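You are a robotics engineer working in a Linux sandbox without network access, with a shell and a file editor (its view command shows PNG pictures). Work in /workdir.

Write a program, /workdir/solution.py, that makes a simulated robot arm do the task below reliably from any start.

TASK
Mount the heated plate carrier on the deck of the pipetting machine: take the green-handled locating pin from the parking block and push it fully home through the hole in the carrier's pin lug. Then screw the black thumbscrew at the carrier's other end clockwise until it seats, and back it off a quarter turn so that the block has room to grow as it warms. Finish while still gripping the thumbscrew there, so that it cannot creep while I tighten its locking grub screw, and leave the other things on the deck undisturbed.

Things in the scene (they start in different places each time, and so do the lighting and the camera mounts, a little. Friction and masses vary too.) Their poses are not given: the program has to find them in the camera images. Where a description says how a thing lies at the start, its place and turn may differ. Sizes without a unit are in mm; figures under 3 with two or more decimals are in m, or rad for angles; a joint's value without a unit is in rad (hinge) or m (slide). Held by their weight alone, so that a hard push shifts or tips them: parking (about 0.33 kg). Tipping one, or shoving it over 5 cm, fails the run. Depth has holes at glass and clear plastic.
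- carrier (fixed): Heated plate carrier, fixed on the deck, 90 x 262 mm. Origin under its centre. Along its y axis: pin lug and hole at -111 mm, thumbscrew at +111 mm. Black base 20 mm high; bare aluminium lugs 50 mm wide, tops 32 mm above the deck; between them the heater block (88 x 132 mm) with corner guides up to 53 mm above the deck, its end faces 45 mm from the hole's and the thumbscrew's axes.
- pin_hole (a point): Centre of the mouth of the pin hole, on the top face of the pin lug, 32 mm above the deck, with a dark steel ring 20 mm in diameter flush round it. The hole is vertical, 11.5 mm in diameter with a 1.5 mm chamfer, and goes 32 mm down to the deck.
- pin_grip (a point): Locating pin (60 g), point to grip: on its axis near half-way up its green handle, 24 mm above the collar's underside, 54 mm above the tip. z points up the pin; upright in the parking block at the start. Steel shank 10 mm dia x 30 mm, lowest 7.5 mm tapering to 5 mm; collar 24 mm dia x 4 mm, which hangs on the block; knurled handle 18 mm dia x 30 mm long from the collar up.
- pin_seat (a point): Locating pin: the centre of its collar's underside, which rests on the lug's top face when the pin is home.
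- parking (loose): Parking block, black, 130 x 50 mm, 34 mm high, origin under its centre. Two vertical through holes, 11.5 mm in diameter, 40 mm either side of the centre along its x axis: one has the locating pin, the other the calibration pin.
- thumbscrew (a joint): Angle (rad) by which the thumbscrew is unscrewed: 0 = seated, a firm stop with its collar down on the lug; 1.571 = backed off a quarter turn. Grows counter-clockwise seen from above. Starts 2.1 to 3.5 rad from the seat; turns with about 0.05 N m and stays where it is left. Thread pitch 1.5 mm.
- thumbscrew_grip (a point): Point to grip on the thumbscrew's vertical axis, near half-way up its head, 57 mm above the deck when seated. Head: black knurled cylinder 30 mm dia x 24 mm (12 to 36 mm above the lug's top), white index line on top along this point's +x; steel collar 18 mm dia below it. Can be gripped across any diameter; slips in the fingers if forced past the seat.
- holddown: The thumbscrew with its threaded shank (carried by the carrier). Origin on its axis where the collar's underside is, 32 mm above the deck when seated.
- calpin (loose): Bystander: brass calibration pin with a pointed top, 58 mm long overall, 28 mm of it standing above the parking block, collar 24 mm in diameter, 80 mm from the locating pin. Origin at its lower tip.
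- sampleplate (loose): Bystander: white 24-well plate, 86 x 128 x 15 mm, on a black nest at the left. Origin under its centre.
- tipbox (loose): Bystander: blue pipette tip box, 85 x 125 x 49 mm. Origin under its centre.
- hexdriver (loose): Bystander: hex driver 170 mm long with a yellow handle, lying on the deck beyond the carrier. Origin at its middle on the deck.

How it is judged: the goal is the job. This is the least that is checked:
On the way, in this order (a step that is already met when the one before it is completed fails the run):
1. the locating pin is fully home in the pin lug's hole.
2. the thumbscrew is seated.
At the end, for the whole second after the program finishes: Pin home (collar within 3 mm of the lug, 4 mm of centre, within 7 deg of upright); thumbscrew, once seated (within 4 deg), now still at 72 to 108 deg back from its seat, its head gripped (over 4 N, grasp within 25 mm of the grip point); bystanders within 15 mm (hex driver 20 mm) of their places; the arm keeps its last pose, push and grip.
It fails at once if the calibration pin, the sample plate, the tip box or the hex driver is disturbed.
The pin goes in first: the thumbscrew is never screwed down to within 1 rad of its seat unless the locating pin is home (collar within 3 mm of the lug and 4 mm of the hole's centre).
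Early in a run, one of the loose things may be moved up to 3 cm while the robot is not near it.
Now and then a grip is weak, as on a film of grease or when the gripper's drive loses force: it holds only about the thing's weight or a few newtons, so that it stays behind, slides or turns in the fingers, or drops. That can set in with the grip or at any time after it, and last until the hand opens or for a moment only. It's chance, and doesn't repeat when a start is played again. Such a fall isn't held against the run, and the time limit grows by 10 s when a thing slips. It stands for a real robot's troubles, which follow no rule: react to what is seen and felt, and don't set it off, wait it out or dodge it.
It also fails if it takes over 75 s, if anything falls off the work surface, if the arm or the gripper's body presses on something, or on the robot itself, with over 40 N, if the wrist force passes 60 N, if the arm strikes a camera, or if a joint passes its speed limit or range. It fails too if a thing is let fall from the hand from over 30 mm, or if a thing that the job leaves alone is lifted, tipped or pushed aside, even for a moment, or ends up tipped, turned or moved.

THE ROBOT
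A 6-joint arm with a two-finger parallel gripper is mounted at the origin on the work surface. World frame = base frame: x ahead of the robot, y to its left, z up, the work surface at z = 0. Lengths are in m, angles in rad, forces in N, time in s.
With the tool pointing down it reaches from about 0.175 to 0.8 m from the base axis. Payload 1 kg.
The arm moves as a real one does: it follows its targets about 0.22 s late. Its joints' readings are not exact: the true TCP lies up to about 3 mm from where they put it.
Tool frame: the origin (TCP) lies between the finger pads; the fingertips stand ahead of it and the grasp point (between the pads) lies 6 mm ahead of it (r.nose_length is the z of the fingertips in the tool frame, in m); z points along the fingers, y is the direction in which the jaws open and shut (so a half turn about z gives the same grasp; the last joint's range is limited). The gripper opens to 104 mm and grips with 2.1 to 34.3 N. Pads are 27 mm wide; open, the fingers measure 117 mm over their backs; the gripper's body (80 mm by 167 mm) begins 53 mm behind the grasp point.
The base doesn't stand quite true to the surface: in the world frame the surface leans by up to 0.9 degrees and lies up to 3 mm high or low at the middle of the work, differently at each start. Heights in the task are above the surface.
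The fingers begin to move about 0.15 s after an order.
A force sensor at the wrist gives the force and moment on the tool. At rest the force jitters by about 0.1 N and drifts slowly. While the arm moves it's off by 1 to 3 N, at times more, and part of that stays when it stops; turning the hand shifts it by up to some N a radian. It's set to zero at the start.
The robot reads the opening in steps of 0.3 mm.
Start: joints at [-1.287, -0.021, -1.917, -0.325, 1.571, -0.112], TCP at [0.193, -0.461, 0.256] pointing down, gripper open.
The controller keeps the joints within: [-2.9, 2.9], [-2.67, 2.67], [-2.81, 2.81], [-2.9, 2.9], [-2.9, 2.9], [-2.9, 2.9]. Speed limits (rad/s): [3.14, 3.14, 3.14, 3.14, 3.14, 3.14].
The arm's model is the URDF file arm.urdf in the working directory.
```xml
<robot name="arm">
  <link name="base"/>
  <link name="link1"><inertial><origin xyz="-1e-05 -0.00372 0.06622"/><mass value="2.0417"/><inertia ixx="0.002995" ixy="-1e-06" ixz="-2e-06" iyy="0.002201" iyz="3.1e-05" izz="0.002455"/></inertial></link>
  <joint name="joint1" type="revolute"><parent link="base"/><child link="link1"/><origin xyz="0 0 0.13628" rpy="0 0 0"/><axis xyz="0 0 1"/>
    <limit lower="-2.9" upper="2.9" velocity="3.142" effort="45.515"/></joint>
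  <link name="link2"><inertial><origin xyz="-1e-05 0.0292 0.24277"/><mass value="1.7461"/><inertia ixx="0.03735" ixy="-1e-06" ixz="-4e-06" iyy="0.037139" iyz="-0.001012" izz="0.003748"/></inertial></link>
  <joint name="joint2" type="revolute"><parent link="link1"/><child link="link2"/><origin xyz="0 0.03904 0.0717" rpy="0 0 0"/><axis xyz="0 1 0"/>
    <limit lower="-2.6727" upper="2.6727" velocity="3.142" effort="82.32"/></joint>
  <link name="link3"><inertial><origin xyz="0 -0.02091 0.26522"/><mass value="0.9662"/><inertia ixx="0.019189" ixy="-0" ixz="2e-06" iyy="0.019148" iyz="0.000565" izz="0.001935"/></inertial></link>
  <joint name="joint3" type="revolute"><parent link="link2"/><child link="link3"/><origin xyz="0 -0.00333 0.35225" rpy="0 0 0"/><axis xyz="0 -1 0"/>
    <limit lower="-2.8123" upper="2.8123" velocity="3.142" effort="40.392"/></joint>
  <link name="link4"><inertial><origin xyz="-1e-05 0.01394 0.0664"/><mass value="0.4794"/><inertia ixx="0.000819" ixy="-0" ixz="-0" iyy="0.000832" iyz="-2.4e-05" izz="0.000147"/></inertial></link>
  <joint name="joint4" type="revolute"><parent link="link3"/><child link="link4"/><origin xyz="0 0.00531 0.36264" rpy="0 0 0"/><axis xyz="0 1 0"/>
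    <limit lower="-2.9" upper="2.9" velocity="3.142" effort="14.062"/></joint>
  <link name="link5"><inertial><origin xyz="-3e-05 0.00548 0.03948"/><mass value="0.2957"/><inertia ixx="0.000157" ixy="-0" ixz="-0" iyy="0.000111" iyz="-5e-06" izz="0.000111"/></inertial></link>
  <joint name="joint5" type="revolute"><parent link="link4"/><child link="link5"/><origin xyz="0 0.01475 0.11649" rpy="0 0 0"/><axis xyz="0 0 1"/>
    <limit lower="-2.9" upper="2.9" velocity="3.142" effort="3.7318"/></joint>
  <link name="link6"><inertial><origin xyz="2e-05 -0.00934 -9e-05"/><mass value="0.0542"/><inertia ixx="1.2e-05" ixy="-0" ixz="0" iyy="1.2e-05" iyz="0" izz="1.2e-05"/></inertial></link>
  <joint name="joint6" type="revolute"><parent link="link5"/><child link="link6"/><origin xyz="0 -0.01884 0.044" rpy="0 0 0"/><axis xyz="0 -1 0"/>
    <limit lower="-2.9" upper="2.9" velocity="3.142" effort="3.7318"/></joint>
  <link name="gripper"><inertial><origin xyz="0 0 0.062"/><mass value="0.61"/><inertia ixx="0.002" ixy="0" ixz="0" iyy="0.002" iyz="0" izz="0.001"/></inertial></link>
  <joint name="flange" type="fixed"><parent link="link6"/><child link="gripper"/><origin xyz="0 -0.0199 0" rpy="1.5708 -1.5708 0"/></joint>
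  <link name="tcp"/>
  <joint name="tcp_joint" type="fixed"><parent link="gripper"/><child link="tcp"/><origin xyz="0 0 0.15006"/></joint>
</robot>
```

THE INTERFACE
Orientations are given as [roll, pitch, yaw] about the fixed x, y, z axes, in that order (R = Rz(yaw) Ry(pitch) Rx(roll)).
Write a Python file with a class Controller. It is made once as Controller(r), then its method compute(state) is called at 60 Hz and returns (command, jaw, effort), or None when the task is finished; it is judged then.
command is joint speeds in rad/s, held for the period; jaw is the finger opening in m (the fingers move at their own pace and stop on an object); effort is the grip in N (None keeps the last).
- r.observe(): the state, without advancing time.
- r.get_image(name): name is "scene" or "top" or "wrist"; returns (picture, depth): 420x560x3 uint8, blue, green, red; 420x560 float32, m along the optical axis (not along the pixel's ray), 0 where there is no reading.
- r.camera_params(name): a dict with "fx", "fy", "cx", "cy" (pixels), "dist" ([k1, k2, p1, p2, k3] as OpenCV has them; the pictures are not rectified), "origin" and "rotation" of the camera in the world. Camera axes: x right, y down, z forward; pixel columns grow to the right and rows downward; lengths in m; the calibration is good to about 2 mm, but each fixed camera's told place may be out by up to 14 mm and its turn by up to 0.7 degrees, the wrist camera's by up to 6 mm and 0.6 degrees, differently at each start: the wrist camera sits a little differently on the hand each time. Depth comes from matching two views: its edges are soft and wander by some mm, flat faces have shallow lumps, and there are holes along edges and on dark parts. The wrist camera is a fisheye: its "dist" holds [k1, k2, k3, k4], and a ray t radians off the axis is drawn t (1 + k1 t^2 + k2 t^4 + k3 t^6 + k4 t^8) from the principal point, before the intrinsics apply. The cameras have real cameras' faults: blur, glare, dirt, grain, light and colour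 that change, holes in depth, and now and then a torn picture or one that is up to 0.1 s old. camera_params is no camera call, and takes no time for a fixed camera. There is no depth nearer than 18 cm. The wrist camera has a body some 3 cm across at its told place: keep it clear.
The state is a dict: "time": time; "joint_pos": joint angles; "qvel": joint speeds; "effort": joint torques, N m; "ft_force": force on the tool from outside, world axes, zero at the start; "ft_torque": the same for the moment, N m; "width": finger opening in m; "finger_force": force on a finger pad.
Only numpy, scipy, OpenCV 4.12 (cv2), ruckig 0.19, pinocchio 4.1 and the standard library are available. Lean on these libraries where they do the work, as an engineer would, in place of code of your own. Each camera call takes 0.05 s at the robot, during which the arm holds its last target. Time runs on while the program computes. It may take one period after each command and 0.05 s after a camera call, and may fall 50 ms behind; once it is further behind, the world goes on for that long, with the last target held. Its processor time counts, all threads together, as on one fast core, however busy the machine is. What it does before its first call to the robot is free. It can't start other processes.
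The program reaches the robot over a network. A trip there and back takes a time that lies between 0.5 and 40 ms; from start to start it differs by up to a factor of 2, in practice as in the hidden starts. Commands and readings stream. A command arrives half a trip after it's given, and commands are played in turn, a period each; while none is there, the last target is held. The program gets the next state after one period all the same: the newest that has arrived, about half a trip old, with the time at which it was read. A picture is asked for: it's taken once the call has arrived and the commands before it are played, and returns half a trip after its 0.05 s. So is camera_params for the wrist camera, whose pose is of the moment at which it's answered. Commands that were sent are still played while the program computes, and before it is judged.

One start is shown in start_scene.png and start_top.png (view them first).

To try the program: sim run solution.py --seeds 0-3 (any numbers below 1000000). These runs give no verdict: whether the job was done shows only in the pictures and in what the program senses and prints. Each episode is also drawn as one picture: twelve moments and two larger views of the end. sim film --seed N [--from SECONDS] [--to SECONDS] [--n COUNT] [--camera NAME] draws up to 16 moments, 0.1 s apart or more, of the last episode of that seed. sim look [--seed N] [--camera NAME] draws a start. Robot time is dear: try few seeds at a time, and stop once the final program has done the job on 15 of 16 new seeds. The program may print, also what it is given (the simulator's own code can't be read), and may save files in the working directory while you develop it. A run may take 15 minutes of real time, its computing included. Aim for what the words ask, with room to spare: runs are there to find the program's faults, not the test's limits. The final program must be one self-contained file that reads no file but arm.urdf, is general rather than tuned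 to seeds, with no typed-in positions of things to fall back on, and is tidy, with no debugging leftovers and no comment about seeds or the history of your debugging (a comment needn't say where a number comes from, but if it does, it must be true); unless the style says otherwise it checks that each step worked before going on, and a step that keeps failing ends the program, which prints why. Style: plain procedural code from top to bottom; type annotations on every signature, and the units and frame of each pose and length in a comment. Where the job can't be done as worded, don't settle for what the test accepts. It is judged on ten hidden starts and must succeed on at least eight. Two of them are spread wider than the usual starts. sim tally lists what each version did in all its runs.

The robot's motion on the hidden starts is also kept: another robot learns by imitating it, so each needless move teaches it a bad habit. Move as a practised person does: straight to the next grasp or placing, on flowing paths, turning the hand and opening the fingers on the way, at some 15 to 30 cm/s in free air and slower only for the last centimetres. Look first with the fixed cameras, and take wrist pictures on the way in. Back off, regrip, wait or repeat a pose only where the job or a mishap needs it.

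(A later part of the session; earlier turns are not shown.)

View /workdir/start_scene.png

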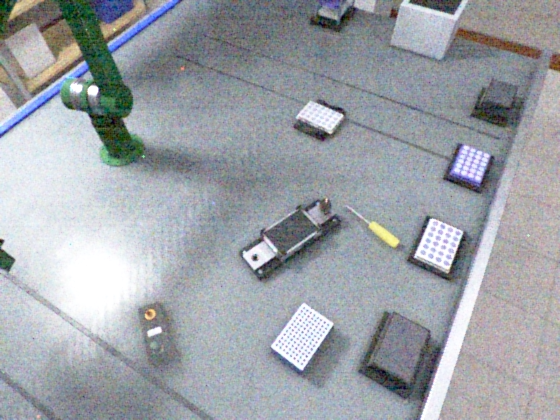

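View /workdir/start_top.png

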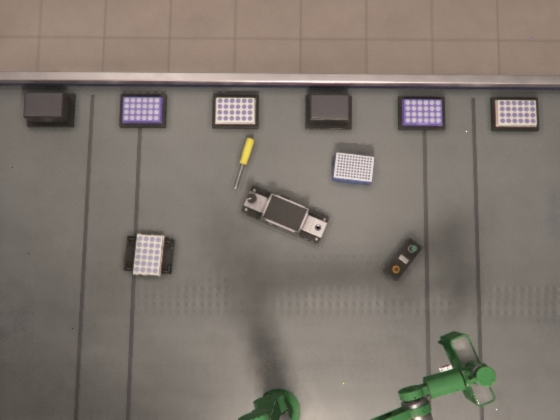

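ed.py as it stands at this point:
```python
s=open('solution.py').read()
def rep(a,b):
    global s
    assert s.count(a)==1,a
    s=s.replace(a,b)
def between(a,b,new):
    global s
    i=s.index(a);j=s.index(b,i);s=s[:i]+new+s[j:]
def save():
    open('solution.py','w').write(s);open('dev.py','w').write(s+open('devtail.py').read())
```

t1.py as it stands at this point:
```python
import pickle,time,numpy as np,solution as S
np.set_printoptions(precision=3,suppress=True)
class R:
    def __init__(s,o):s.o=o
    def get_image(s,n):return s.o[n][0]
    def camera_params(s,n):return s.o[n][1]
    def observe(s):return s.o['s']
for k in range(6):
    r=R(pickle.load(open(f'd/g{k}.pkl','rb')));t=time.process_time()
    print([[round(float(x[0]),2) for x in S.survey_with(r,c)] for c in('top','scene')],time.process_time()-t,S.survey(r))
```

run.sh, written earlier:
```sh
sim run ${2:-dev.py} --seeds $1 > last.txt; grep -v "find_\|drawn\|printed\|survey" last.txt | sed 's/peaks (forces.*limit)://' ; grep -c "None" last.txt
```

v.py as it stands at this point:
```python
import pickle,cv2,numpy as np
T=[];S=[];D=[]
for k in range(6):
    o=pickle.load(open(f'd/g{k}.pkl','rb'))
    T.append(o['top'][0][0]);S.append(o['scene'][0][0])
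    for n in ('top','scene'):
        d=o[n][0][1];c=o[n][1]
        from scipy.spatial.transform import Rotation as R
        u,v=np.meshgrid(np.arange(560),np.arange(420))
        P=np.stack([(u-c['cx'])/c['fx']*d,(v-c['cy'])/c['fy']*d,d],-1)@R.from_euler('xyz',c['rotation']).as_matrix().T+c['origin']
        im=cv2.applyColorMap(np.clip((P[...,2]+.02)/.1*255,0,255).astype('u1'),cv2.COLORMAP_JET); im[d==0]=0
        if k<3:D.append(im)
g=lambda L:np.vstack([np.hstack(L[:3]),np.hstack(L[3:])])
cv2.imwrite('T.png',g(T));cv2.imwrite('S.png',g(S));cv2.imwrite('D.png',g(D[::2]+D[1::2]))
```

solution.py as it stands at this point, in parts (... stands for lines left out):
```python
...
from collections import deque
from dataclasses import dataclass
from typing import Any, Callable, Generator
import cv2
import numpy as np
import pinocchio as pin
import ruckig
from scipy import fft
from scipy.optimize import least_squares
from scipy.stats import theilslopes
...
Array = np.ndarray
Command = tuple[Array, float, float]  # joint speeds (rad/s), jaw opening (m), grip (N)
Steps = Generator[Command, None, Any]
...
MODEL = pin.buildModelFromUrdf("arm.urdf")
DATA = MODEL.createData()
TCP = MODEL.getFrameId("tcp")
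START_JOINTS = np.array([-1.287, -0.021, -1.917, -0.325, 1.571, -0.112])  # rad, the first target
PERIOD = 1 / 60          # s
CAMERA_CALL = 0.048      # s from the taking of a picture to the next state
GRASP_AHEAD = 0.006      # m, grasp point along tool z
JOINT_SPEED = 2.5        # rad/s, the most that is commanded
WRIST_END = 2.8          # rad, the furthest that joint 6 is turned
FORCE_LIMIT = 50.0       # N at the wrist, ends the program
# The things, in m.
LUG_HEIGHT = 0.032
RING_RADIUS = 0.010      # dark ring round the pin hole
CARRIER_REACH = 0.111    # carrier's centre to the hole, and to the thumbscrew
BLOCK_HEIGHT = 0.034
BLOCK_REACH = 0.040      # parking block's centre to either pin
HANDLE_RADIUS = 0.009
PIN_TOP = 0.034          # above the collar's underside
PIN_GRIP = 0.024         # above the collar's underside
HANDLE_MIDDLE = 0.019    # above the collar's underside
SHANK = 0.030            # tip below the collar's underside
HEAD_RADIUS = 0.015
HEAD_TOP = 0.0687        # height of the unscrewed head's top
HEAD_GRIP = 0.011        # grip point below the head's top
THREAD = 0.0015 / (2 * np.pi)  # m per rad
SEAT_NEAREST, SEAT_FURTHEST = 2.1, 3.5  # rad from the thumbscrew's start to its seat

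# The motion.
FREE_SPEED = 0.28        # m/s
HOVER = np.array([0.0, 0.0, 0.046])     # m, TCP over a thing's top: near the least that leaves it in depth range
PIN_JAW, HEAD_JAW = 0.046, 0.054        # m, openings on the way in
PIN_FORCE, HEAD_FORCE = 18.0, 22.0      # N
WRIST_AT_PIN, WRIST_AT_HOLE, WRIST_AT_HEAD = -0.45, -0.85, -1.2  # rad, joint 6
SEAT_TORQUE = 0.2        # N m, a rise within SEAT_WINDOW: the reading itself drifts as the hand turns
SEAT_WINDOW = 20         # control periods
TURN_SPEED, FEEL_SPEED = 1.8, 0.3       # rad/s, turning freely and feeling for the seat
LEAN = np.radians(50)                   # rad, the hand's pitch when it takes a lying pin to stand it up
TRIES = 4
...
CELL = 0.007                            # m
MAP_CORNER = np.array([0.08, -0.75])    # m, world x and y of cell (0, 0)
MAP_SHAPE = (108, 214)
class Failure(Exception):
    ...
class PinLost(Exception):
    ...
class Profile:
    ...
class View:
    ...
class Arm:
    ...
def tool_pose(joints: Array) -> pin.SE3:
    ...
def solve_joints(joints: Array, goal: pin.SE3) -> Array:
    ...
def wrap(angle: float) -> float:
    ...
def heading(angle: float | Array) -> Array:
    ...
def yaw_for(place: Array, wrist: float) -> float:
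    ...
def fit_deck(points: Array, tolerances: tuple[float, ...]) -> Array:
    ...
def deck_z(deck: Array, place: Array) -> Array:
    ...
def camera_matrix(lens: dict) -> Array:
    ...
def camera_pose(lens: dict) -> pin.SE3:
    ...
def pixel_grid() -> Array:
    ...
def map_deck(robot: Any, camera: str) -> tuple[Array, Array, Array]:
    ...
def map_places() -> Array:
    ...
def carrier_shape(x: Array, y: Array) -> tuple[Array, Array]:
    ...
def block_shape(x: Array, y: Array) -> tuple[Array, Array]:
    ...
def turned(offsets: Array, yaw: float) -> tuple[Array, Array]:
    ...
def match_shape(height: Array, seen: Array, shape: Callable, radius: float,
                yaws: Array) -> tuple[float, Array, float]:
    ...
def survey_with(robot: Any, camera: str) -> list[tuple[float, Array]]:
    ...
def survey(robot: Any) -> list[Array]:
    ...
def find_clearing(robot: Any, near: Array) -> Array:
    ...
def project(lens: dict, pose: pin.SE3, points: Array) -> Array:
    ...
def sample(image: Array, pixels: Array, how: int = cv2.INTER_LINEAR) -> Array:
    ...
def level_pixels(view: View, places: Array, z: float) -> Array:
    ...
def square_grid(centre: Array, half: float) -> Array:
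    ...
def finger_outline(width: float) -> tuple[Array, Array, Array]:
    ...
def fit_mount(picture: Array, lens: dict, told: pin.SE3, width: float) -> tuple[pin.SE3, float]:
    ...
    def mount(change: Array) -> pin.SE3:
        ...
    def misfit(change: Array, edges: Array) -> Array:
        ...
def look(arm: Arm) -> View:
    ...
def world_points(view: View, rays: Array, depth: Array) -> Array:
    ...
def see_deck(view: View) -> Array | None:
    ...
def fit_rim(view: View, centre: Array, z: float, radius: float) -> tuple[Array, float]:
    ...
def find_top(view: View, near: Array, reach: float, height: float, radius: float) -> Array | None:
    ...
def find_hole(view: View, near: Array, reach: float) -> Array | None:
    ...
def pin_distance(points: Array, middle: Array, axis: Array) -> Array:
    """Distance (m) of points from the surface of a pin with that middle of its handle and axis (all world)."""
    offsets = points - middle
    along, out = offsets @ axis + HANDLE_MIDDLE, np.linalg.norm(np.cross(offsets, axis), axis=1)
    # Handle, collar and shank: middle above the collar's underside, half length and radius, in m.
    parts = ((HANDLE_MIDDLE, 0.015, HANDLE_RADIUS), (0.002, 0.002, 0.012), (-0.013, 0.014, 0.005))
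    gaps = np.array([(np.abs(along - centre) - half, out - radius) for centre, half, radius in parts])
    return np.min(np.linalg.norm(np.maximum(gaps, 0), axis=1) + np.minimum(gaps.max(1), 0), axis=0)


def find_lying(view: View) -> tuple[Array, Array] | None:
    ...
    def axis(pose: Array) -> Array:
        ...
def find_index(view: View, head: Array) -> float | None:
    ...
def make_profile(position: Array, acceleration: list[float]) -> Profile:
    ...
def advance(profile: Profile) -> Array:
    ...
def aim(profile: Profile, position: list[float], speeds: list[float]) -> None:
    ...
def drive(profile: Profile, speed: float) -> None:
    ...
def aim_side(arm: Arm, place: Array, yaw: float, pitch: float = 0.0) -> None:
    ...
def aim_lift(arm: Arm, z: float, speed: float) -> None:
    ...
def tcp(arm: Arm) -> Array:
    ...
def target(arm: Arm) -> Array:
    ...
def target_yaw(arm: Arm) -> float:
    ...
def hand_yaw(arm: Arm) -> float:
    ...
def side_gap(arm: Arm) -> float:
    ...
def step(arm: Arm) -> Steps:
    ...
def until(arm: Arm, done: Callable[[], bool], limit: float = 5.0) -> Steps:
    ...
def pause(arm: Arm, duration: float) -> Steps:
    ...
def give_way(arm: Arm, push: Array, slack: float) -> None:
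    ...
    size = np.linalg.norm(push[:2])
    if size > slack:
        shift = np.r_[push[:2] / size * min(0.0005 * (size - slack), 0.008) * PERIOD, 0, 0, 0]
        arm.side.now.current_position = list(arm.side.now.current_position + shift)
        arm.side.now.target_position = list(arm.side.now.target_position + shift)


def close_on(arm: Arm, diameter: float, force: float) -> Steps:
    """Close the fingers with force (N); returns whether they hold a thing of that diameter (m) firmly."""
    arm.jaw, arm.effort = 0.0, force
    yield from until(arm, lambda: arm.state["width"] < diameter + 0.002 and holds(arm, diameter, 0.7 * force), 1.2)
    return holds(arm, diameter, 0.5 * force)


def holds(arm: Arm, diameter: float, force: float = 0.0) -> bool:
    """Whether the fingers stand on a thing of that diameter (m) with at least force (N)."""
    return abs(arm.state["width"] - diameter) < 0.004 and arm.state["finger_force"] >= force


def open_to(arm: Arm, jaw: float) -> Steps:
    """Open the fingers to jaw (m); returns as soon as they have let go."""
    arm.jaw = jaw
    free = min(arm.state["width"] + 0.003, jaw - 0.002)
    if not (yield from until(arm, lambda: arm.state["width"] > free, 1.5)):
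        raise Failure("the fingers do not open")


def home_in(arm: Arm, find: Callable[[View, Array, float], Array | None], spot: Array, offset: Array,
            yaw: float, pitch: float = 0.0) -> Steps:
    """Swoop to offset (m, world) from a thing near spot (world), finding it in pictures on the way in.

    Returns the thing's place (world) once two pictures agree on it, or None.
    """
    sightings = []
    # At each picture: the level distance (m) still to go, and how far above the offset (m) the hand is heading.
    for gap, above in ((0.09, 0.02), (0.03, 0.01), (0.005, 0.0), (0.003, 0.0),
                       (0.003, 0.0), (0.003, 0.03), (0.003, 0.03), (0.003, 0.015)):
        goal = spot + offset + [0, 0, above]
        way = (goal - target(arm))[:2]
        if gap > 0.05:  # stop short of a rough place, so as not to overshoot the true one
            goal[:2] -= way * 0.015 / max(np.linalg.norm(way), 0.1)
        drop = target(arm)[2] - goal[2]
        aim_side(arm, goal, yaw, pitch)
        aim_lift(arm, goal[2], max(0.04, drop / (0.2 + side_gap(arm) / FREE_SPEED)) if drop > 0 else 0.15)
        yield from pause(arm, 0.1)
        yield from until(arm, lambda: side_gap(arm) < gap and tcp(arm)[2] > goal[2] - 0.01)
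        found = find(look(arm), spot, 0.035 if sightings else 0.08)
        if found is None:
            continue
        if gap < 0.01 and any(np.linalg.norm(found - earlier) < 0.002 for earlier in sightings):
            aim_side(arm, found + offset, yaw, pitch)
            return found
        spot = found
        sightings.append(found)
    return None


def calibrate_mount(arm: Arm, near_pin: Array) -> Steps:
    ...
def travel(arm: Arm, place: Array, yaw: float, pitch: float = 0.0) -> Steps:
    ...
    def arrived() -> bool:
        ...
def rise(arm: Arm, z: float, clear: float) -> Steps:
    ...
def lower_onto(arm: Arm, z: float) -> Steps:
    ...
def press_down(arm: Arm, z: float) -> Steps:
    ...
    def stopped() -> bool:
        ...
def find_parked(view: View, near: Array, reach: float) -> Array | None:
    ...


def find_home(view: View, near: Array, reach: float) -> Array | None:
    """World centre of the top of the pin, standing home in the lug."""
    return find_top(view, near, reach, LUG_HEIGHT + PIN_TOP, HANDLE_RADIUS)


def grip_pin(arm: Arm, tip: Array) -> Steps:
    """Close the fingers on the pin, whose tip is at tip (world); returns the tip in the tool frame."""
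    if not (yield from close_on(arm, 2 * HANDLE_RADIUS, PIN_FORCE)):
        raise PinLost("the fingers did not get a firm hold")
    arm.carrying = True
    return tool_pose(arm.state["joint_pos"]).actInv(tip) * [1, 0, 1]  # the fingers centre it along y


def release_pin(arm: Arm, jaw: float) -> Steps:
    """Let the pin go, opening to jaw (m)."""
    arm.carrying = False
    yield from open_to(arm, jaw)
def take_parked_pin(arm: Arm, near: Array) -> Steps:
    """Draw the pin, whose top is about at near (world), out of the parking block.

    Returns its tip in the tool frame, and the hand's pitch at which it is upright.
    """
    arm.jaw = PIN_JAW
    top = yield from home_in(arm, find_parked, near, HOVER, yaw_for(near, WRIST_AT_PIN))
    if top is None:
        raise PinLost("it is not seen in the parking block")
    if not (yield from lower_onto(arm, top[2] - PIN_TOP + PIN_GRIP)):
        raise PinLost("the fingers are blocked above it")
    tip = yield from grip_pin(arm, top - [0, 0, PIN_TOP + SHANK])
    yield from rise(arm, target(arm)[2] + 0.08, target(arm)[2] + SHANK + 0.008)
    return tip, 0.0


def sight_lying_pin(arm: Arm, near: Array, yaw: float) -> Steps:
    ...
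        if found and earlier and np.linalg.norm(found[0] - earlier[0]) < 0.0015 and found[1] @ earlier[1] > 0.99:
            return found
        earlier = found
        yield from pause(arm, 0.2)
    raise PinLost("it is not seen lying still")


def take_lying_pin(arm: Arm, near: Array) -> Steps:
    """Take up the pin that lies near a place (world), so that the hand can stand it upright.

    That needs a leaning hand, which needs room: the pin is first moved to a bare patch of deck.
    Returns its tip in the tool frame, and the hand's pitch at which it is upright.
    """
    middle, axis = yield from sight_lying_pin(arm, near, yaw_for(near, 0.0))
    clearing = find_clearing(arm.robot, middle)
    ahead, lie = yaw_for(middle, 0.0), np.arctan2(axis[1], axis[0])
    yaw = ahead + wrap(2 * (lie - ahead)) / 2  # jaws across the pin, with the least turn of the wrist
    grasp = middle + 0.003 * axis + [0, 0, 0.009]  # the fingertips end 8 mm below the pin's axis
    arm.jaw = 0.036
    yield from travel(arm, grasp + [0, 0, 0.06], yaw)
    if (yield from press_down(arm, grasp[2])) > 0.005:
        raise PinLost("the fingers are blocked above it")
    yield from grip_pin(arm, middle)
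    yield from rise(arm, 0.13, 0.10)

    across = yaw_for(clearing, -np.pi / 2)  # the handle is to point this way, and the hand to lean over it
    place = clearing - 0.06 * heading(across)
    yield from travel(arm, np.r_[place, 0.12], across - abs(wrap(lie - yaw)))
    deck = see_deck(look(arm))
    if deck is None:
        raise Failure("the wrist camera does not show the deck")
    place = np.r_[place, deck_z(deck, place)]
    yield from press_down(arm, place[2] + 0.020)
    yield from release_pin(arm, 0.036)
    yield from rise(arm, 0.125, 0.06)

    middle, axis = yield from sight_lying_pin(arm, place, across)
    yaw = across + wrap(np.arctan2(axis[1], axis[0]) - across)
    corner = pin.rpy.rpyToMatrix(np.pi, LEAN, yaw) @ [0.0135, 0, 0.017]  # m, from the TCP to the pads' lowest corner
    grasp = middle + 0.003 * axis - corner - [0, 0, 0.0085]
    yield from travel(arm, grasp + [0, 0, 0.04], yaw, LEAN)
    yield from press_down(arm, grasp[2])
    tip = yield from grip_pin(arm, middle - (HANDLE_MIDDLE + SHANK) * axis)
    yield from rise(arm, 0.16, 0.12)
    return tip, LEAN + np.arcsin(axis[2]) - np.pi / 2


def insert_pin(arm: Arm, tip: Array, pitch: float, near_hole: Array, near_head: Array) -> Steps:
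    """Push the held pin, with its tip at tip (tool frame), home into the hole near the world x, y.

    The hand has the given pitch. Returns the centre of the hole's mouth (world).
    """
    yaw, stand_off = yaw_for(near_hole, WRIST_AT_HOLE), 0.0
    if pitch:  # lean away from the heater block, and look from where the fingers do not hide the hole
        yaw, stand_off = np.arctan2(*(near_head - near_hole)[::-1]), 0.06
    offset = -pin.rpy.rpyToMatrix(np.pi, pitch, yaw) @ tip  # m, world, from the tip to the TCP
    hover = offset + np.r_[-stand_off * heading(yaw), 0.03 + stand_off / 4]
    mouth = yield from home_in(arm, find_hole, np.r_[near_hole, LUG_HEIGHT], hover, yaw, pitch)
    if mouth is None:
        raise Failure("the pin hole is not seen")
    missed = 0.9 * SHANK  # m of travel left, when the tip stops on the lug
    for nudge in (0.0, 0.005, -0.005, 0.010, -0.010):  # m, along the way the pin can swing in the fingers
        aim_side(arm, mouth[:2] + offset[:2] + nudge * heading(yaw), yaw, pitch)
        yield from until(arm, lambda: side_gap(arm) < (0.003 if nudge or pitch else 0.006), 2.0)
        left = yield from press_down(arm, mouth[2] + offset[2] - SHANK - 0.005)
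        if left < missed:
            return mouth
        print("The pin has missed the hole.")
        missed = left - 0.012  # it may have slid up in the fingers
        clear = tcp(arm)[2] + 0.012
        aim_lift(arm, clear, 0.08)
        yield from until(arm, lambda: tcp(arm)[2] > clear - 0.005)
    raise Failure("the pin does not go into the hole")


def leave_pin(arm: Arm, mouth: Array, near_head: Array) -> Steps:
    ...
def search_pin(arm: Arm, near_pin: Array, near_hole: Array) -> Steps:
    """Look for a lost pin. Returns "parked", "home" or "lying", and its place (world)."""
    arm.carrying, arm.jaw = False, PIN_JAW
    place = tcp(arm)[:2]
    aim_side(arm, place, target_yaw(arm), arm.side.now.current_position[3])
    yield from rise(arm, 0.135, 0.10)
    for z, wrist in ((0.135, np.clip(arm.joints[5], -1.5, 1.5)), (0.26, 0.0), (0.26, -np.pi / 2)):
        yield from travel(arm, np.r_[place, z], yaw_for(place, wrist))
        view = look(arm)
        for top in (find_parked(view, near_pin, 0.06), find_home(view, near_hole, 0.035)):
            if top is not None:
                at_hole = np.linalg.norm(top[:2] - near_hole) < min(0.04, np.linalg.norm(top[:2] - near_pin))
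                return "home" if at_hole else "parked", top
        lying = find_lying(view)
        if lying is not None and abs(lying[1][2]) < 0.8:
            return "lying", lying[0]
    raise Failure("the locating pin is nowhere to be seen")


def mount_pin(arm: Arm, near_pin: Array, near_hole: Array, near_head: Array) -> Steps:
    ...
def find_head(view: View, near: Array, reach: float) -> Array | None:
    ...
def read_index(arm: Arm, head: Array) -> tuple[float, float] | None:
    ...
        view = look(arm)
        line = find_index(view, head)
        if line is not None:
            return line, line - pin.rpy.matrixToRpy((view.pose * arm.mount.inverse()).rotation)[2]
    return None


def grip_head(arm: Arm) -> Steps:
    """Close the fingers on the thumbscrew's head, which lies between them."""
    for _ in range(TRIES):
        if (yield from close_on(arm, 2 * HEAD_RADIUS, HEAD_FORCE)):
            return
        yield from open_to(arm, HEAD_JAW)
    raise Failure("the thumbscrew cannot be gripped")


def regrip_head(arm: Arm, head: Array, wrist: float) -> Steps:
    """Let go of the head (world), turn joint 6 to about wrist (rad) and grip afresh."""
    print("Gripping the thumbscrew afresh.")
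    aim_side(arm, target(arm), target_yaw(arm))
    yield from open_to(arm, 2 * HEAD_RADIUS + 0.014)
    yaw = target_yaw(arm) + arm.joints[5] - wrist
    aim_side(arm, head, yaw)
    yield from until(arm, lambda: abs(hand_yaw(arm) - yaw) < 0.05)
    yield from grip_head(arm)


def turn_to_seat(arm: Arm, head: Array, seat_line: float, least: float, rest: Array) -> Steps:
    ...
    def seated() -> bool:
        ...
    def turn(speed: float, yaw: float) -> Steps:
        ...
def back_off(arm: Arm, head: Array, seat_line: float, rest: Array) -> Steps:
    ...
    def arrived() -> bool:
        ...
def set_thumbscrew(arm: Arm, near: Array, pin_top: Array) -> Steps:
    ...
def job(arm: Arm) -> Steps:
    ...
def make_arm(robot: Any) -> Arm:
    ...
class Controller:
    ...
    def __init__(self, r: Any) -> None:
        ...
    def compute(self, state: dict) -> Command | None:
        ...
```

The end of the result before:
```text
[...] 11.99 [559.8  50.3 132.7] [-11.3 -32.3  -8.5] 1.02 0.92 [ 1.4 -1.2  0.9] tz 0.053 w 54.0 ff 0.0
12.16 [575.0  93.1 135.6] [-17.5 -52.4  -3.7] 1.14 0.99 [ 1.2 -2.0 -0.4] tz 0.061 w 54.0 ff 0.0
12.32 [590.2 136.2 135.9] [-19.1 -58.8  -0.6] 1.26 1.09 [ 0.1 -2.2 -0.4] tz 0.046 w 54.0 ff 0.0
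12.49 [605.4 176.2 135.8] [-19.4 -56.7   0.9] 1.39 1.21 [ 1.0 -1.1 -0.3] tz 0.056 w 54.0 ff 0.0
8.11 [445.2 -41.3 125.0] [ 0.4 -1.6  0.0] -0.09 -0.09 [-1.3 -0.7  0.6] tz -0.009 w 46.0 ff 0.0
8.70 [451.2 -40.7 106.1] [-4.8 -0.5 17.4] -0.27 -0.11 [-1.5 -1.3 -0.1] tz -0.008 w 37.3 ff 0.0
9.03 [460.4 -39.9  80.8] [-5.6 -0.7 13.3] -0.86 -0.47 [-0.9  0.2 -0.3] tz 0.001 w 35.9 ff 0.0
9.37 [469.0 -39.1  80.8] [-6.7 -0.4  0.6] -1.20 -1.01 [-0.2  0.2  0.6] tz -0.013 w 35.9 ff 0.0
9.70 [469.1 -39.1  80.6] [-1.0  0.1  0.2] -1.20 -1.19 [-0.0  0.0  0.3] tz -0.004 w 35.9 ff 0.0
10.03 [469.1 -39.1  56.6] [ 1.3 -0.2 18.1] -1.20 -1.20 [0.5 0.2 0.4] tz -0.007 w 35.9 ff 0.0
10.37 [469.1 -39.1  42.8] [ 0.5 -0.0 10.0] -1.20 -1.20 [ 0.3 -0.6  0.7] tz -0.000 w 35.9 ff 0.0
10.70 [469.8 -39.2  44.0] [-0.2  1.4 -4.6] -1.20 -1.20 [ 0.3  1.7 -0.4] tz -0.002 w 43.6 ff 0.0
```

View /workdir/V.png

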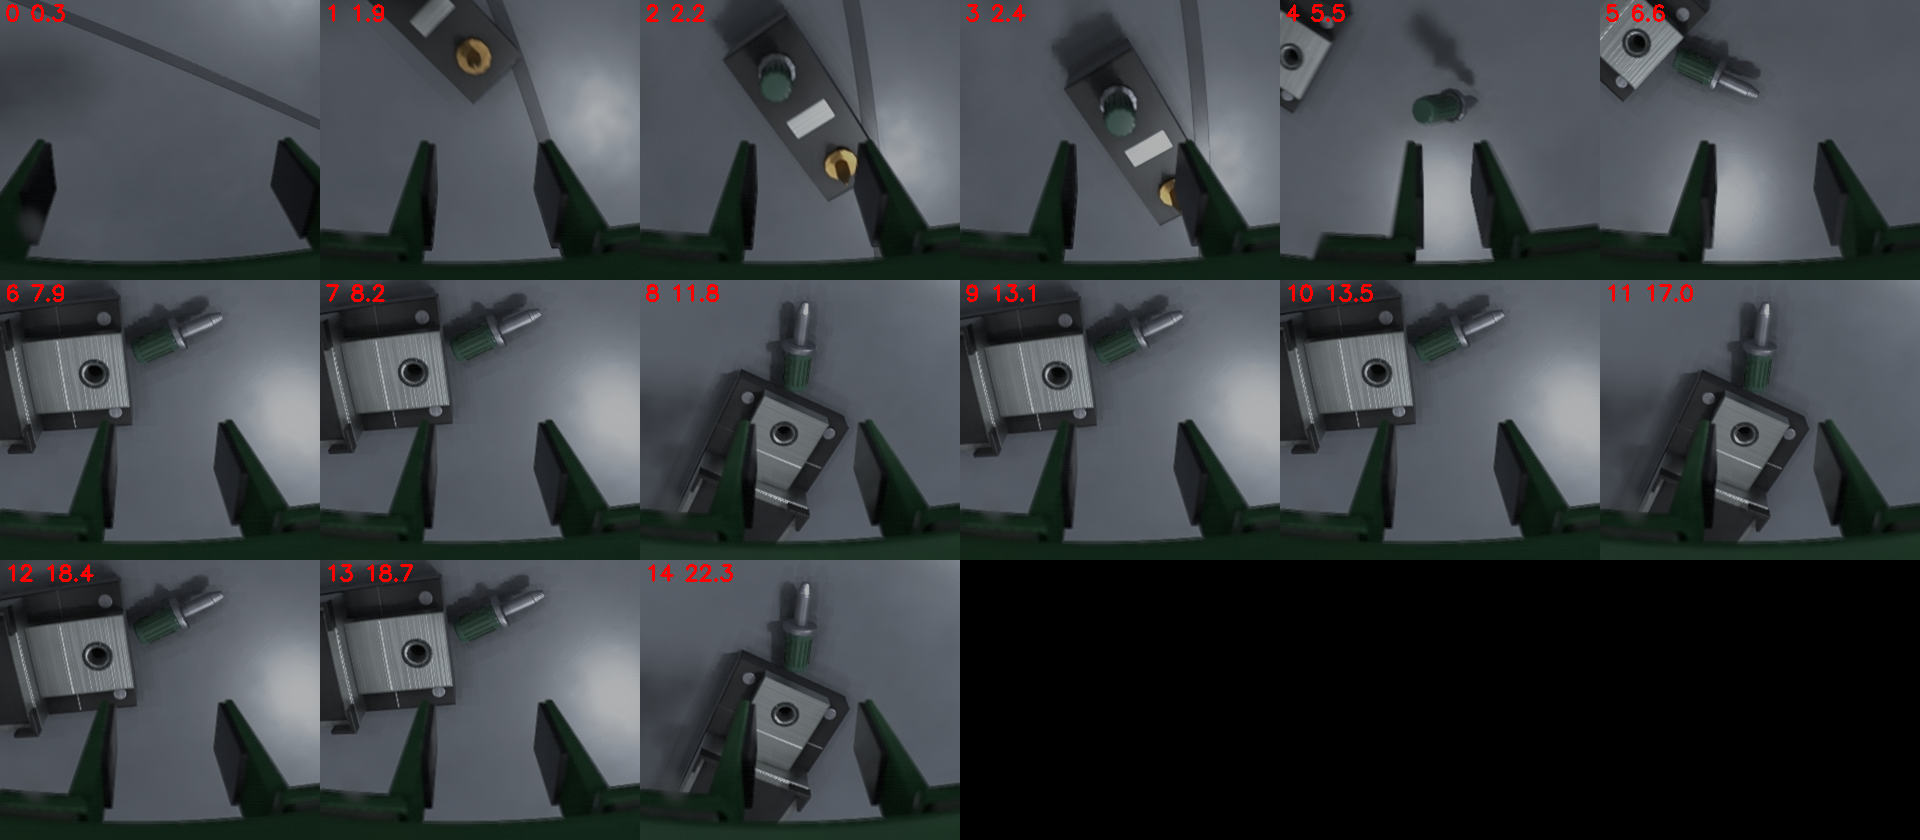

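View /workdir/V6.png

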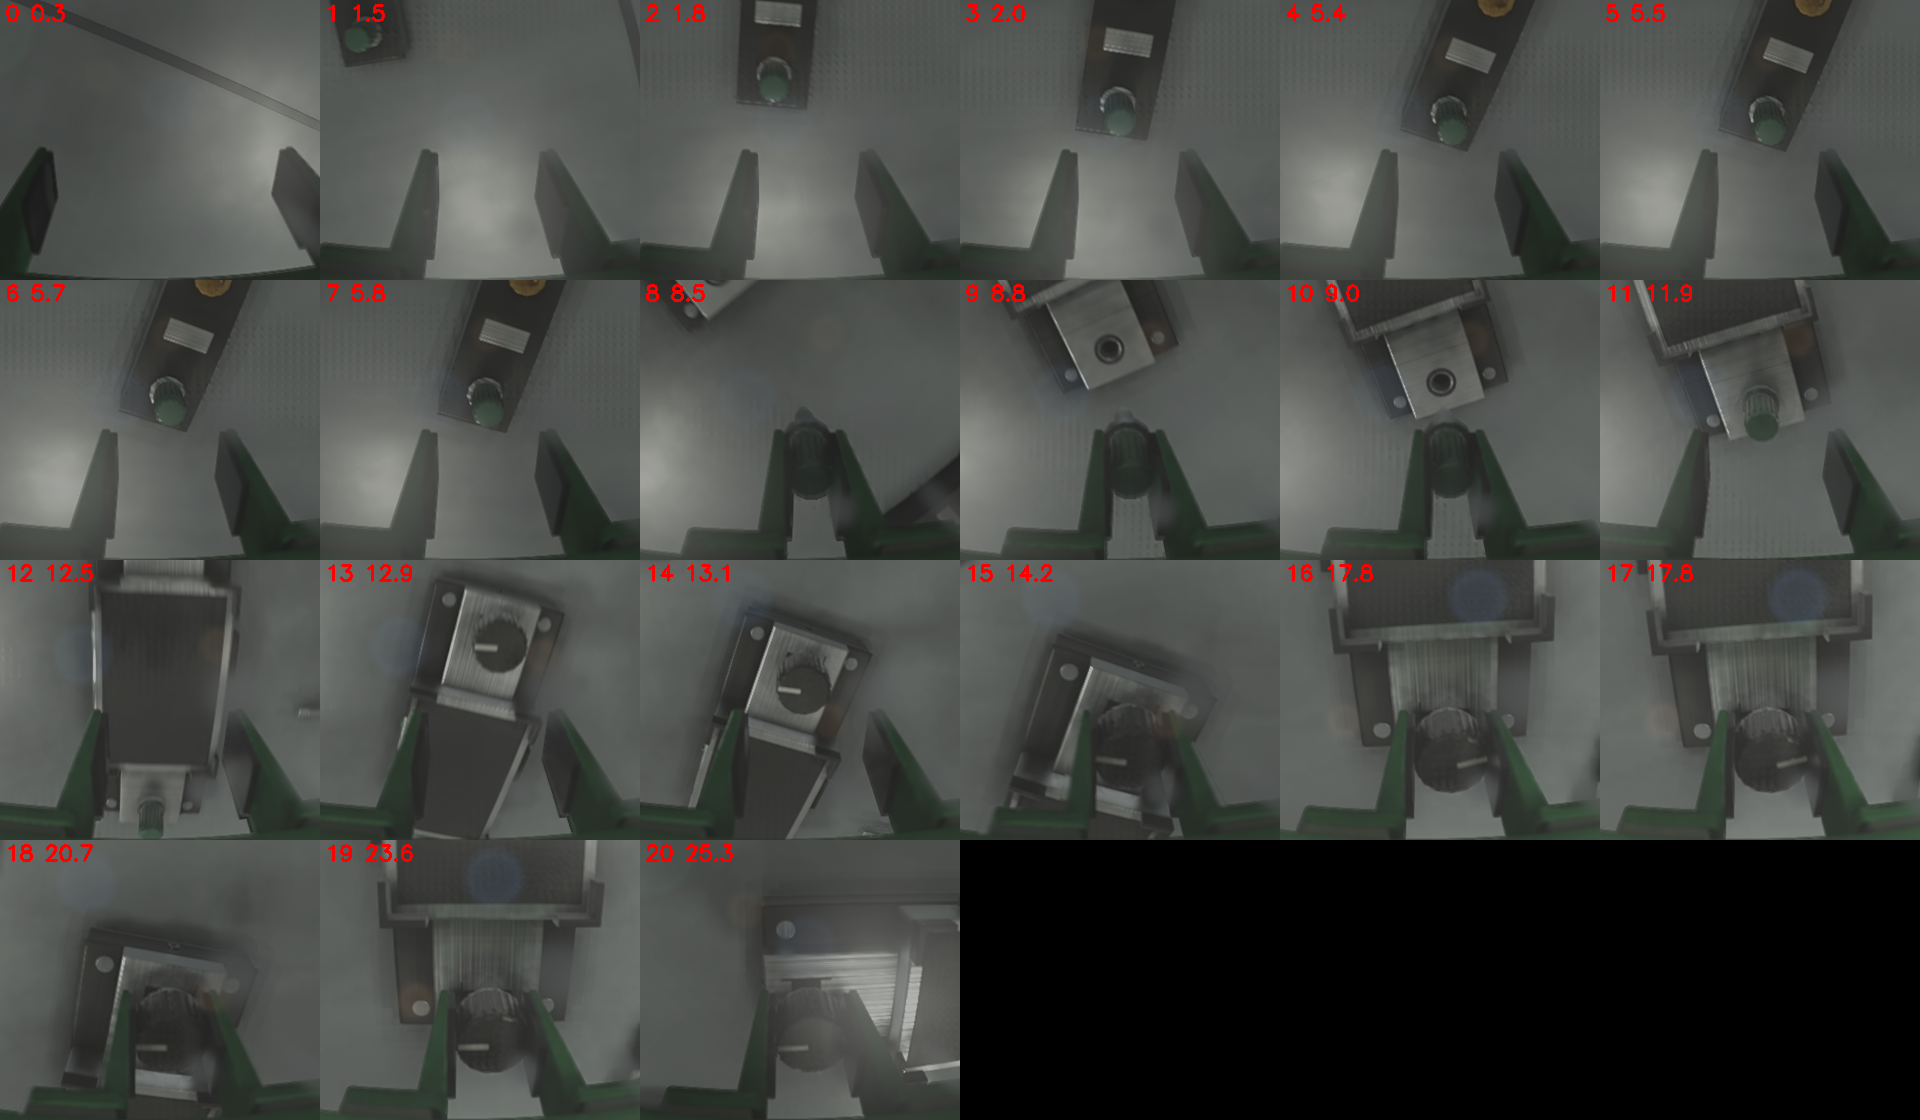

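```bash
cd /workdir; python - <<'E'
from ed import *
between("def close_on(","def home_in(",'''def holds(arm: Arm, diameter: float, force: float = 0.0) -> bool:
    """Whether the fingers stand on a thing of that diameter (m) with at least force (N)."""
    return abs(arm.state["width"] - diameter) < 0.003 and arm.state["finger_force"] >= force


def open_to(arm: Arm, jaw: float) -> Steps:
    """Open the fingers to jaw (m); returns as soon as they have let go."""
    arm.jaw = jaw
    free = min(arm.state["width"] + 0.003, jaw - 0.002)
    if not (yield from until(arm, lambda: arm.state["width"] > free, 1.5)):
        raise Failure("the fingers do not open")


def close_on(arm: Arm, diameter: float, force: float) -> Steps:
    """Close on a thing of that diameter (m) with force (N), afresh if the hold is weak; returns whether it is firm."""
    for _ in range(TRIES):
        arm.jaw, arm.effort = 0.0, force
        if (yield from until(arm, lambda: holds(arm, diameter, 0.7 * force), 1.0)):
            return True
        if not holds(arm, diameter):
            break
        print("The grip is weak.")
        yield from open_to(arm, diameter + 0.01)
    return False


''')
between("def grip_head(","def regrip_head(",'''def grip_head(arm: Arm) -> Steps:
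    """Close the fingers on the thumbscrew's head, which lies between them."""
    if not (yield from close_on(arm, 2 * HEAD_RADIUS, HEAD_FORCE)):
        raise Failure("the thumbscrew cannot be gripped")


''')
rep('''def grip_pin(arm: Arm, tip: Array) -> Steps:
    """Close the fingers on the pin, whose tip is at tip (world); returns the tip in the tool frame."""
    if not (yield from close_on(arm, 2 * HANDLE_RADIUS, PIN_FORCE)):
        raise PinLost("the fingers did not get a firm hold")
    arm.carrying = True
    return tool_pose(arm.state["joint_pos"]).actInv(tip) * [1, 0, 1]  # the fingers centre it along y
''','''def grip_pin(arm: Arm, radius: float) -> Steps:
    """Close the fingers on the part of the pin that has the given radius (m)."""
    if not (yield from close_on(arm, 2 * radius, PIN_FORCE)):
        raise PinLost("the fingers did not get a firm hold")
    arm.carrying = True


def in_hand(arm: Arm, tip: Array) -> Array:
    """The just-gripped pin's tip (world) in the tool frame; the fingers have centred it along y."""
    return tool_pose(arm.state["joint_pos"]).actInv(tip) * [1, 0, 1]
''')
rep("    tip = yield from grip_pin(arm, top - [0, 0, PIN_TOP + SHANK])\n","    yield from grip_pin(arm, HANDLE_RADIUS)\n    tip = in_hand(arm, top - [0, 0, PIN_TOP + SHANK])\n")
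between("def take_lying_pin(","def insert_pin(",'''def move_lying_pin(arm: Arm, near: Array) -> Steps:
    """Move the pin that lies near a place (world) to a bare patch of deck, with its handle to the robot's left.

    Returns its new place (world) and the direction (rad) of its handle.
    """
    middle, axis = yield from sight_lying_pin(arm, near, yaw_for(near, 0.0))
    clearing = find_clearing(arm.robot, middle)
    ahead, lie = yaw_for(middle, 0.0), np.arctan2(axis[1], axis[0])
    yaw = ahead + wrap(2 * (lie - ahead)) / 2  # jaws across the pin, with the least turn of the wrist
    # By the collar, which is furthest from whatever an end lies against; the fingertips end 8 mm below the axis.
    grasp = middle - (HANDLE_MIDDLE - 0.002) * axis + [0, 0, 0.009]
    arm.jaw = NARROW_JAW
    yield from travel(arm, grasp + [0, 0, 0.06], yaw)
    if (yield from press_down(arm, grasp[2])) > 0.005:
        raise PinLost("the fingers are blocked above it")
    yield from grip_pin(arm, COLLAR_RADIUS)
    yield from rise(arm, 0.13, 0.11)

    left = yaw_for(clearing, -np.pi / 2)
    place = clearing - 0.07 * heading(left)  # leaves the room on the handle's side
    yield from travel(arm, np.r_[place, 0.13], left - abs(wrap(lie - yaw)))
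    deck = see_deck(look(arm))
    if deck is None:
        raise Failure("the wrist camera does not show the deck")
    place = np.r_[place, deck_z(deck, place) + COLLAR_RADIUS]
    yield from press_down(arm, place[2] + 0.009)
    yield from release_pin(arm, NARROW_JAW)
    yield from rise(arm, 0.125, 0.07)
    return place, left


def take_lying_pin(arm: Arm, near: Array) -> Steps:
    """Take up the pin that lies near a place (world) with a leaning hand, after moving it to where there is room.

    Returns its tip in the tool frame, and the hand's pitch at which it is upright.
    """
    place, yaw = yield from move_lying_pin(arm, near)
    middle, axis = yield from sight_lying_pin(arm, place, yaw)
    turn = wrap(np.arctan2(axis[1], axis[0]) - yaw)
    if abs(turn) > 0.6:
        raise PinLost("it has rolled away")
    yaw += turn
    corner = pin.rpy.rpyToMatrix(np.pi, LEAN, yaw) @ [0.0135, 0, 0.017]  # m, world, TCP to the pads' lowest corner
    grasp = middle + 0.003 * axis - [0, 0, 0.0085] - corner
    yield from travel(arm, grasp + [0, 0, 0.04], yaw, LEAN)
    if (yield from press_down(arm, grasp[2])) > 0.005:
        raise PinLost("the fingers are blocked above it")
    yield from grip_pin(arm, HANDLE_RADIUS)
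    tip = in_hand(arm, middle - (HANDLE_MIDDLE + SHANK) * axis)
    yield from rise(arm, 0.16, 0.12)
    return tip, LEAN + np.arcsin(axis[2]) - np.pi / 2


''')
rep("PIN_TOP = 0.034 ","COLLAR_RADIUS = 0.012\nPIN_TOP = 0.034 ")
rep("(0.002, 0.002, 0.012)","(0.002, 0.002, COLLAR_RADIUS)")
rep("PIN_FORCE, HEAD_FORCE =","NARROW_JAW = 0.036                      # m, round a fallen pin\nPIN_FORCE, HEAD_FORCE =")
rep('''    aim_side(arm, place, target_yaw(arm), arm.side.now.current_position[3])
    yield from rise(arm, 0.135, 0.10)
''','''    aim_side(arm, place, target_yaw(arm), arm.side.now.current_position[3])
    yield from open_to(arm, PIN_JAW)
    yield from rise(arm, 0.135, 0.10)
''')
rep("    arm.carrying, arm.jaw = False, PIN_JAW\n","")
rep("    yield from open_to(arm, PIN_JAW)\n    yield from rise(arm, 0.135","    aim_lift(arm, target(arm)[2], 0.15)\n    yield from release_pin(arm, PIN_JAW)\n    yield from rise(arm, 0.135")
save()
E
cat > t4.py <<'E'
from t1 import *
for k in range(6):
    r=R(pickle.load(open(f'd/g{k}.pkl','rb')))
    for c in('top','scene'):
        h,s,red=S.map_deck(r,c);P=S.map_places()
        a=S.match_shape(h,s,S.carrier_shape,.16,np.radians(np.arange(0,360,12)));b=S.match_shape(h,s,S.carrier_shape,.16,np.array([a[2]+np.pi]))
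        s=s*~S.carrier_shape(*S.turned(P-a[1],a[2]))[1];Y=np.radians(np.arange(0,180,10))
        p=S.match_shape(h,s,S.block_shape,.1,Y);q=S.match_shape(h,s*(np.linalg.norm(P-p[1],axis=2)>.08),S.block_shape,.1,Y)
        print(k,c,np.array([a[0],b[0],p[0],q[0]]),q[1])
E
python t4.py | tail -12;  (cat dev.py; echo DROP_AT=95; cat droptail.py) > drop.py; sh run.sh 20 drop.py;  (cat dev.py; echo DROP_AT=70; cat droptail.py) > drop.py; sh run.sh 22-23 drop.py
```

```text
0 top [0.84  0.755 0.69  0.271] [0.486 0.412]
0 scene [0.83  0.776 0.753 0.248] [0.514 0.412]
1 top [0.868 0.823 0.805 0.339] [0.542 0.405]
1 scene [0.866 0.798 0.818 0.278] [0.479 0.419]
2 top [0.905 0.851 0.693 0.274] [0.5   0.433]
2 scene [0.94  0.879 0.89  0.196] [0.521 0.384]
3 top [0.864 0.773 0.789 0.151] [0.521 0.398]
3 scene [0.881 0.803 0.86  0.282] [0.528 0.391]
4 top [0.899 0.845 0.794 0.384] [0.535 0.342]
4 scene [0.881 0.812 0.883 0.239] [0.521 0.321]
5 top [0.879 0.8   0.837 0.234] [0.479 0.412]
5 scene [0.885 0.817 0.801 0.241] [0.5   0.398]
seed 20: ran (38.87 s, 0.57 s of it while the program computed)
   {'wrist_N': 16.14, 'joint_speed': 0.59}
     0.00 fit_mount v0 (array([ 0.0847, -0.0119, -0.1279]), np.float64(1.0))
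    Looking for the pin: it has slipped out of the fingers.
      press left 1.3
      press left 1.3
      press left 1.4
      press left 3.6
      carrier x 0.019 ecc [ 0.9 -2.4]
    Done: pin home, thumbscrew held 90 deg back from its seat.
      END angle from carrier x: 90.3 ff 22.00120210647583
    saved 597_410 t 37.5167
1 run
2
seed 22: ran (38.43 s, 0.56 s of it while the program computed)
   {'wrist_N': 17.59, 'joint_speed': 0.59}
     0.00 fit_mount v0 (array([ 0.0873, -0.0126, -0.1322]), np.float64(1.0))
    Looking for the pin: it has slipped out of the fingers.
      press left 1.3
      press left 1.3
      press left 1.4
      press left 4.0
      carrier x 0.134 ecc [-0.5 -2.3]
    Done: pin home, thumbscrew held 94 deg back from its seat.
      END angle from carrier x: 93.4 ff 21.99998438358307
    saved 500_413 t 37.0833
seed 23: ran (39.48 s, 0.73 s of it while the program computed)
   {'wrist_N': 16.44, 'joint_speed': 0.65}
     0.00 fit_mount v0 (array([ 0.0862, -0.0125, -0.1252]), np.float64(1.0))
    Looking for the pin: it has slipped out of the fingers.
    Looking for the pin: it has slipped out of the fingers.
      press left 1.3
      press left 1.5
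      press left 1.4
      press left 5.4
      carrier x -0.353 ecc [ 0.  -1.9]
    Done: pin home, thumbscrew held 90 deg back from its seat.
      END angle from carrier x: 90.8 ff 22.00319230556488
    saved 540_305 t 38.0833
2 run
5
```

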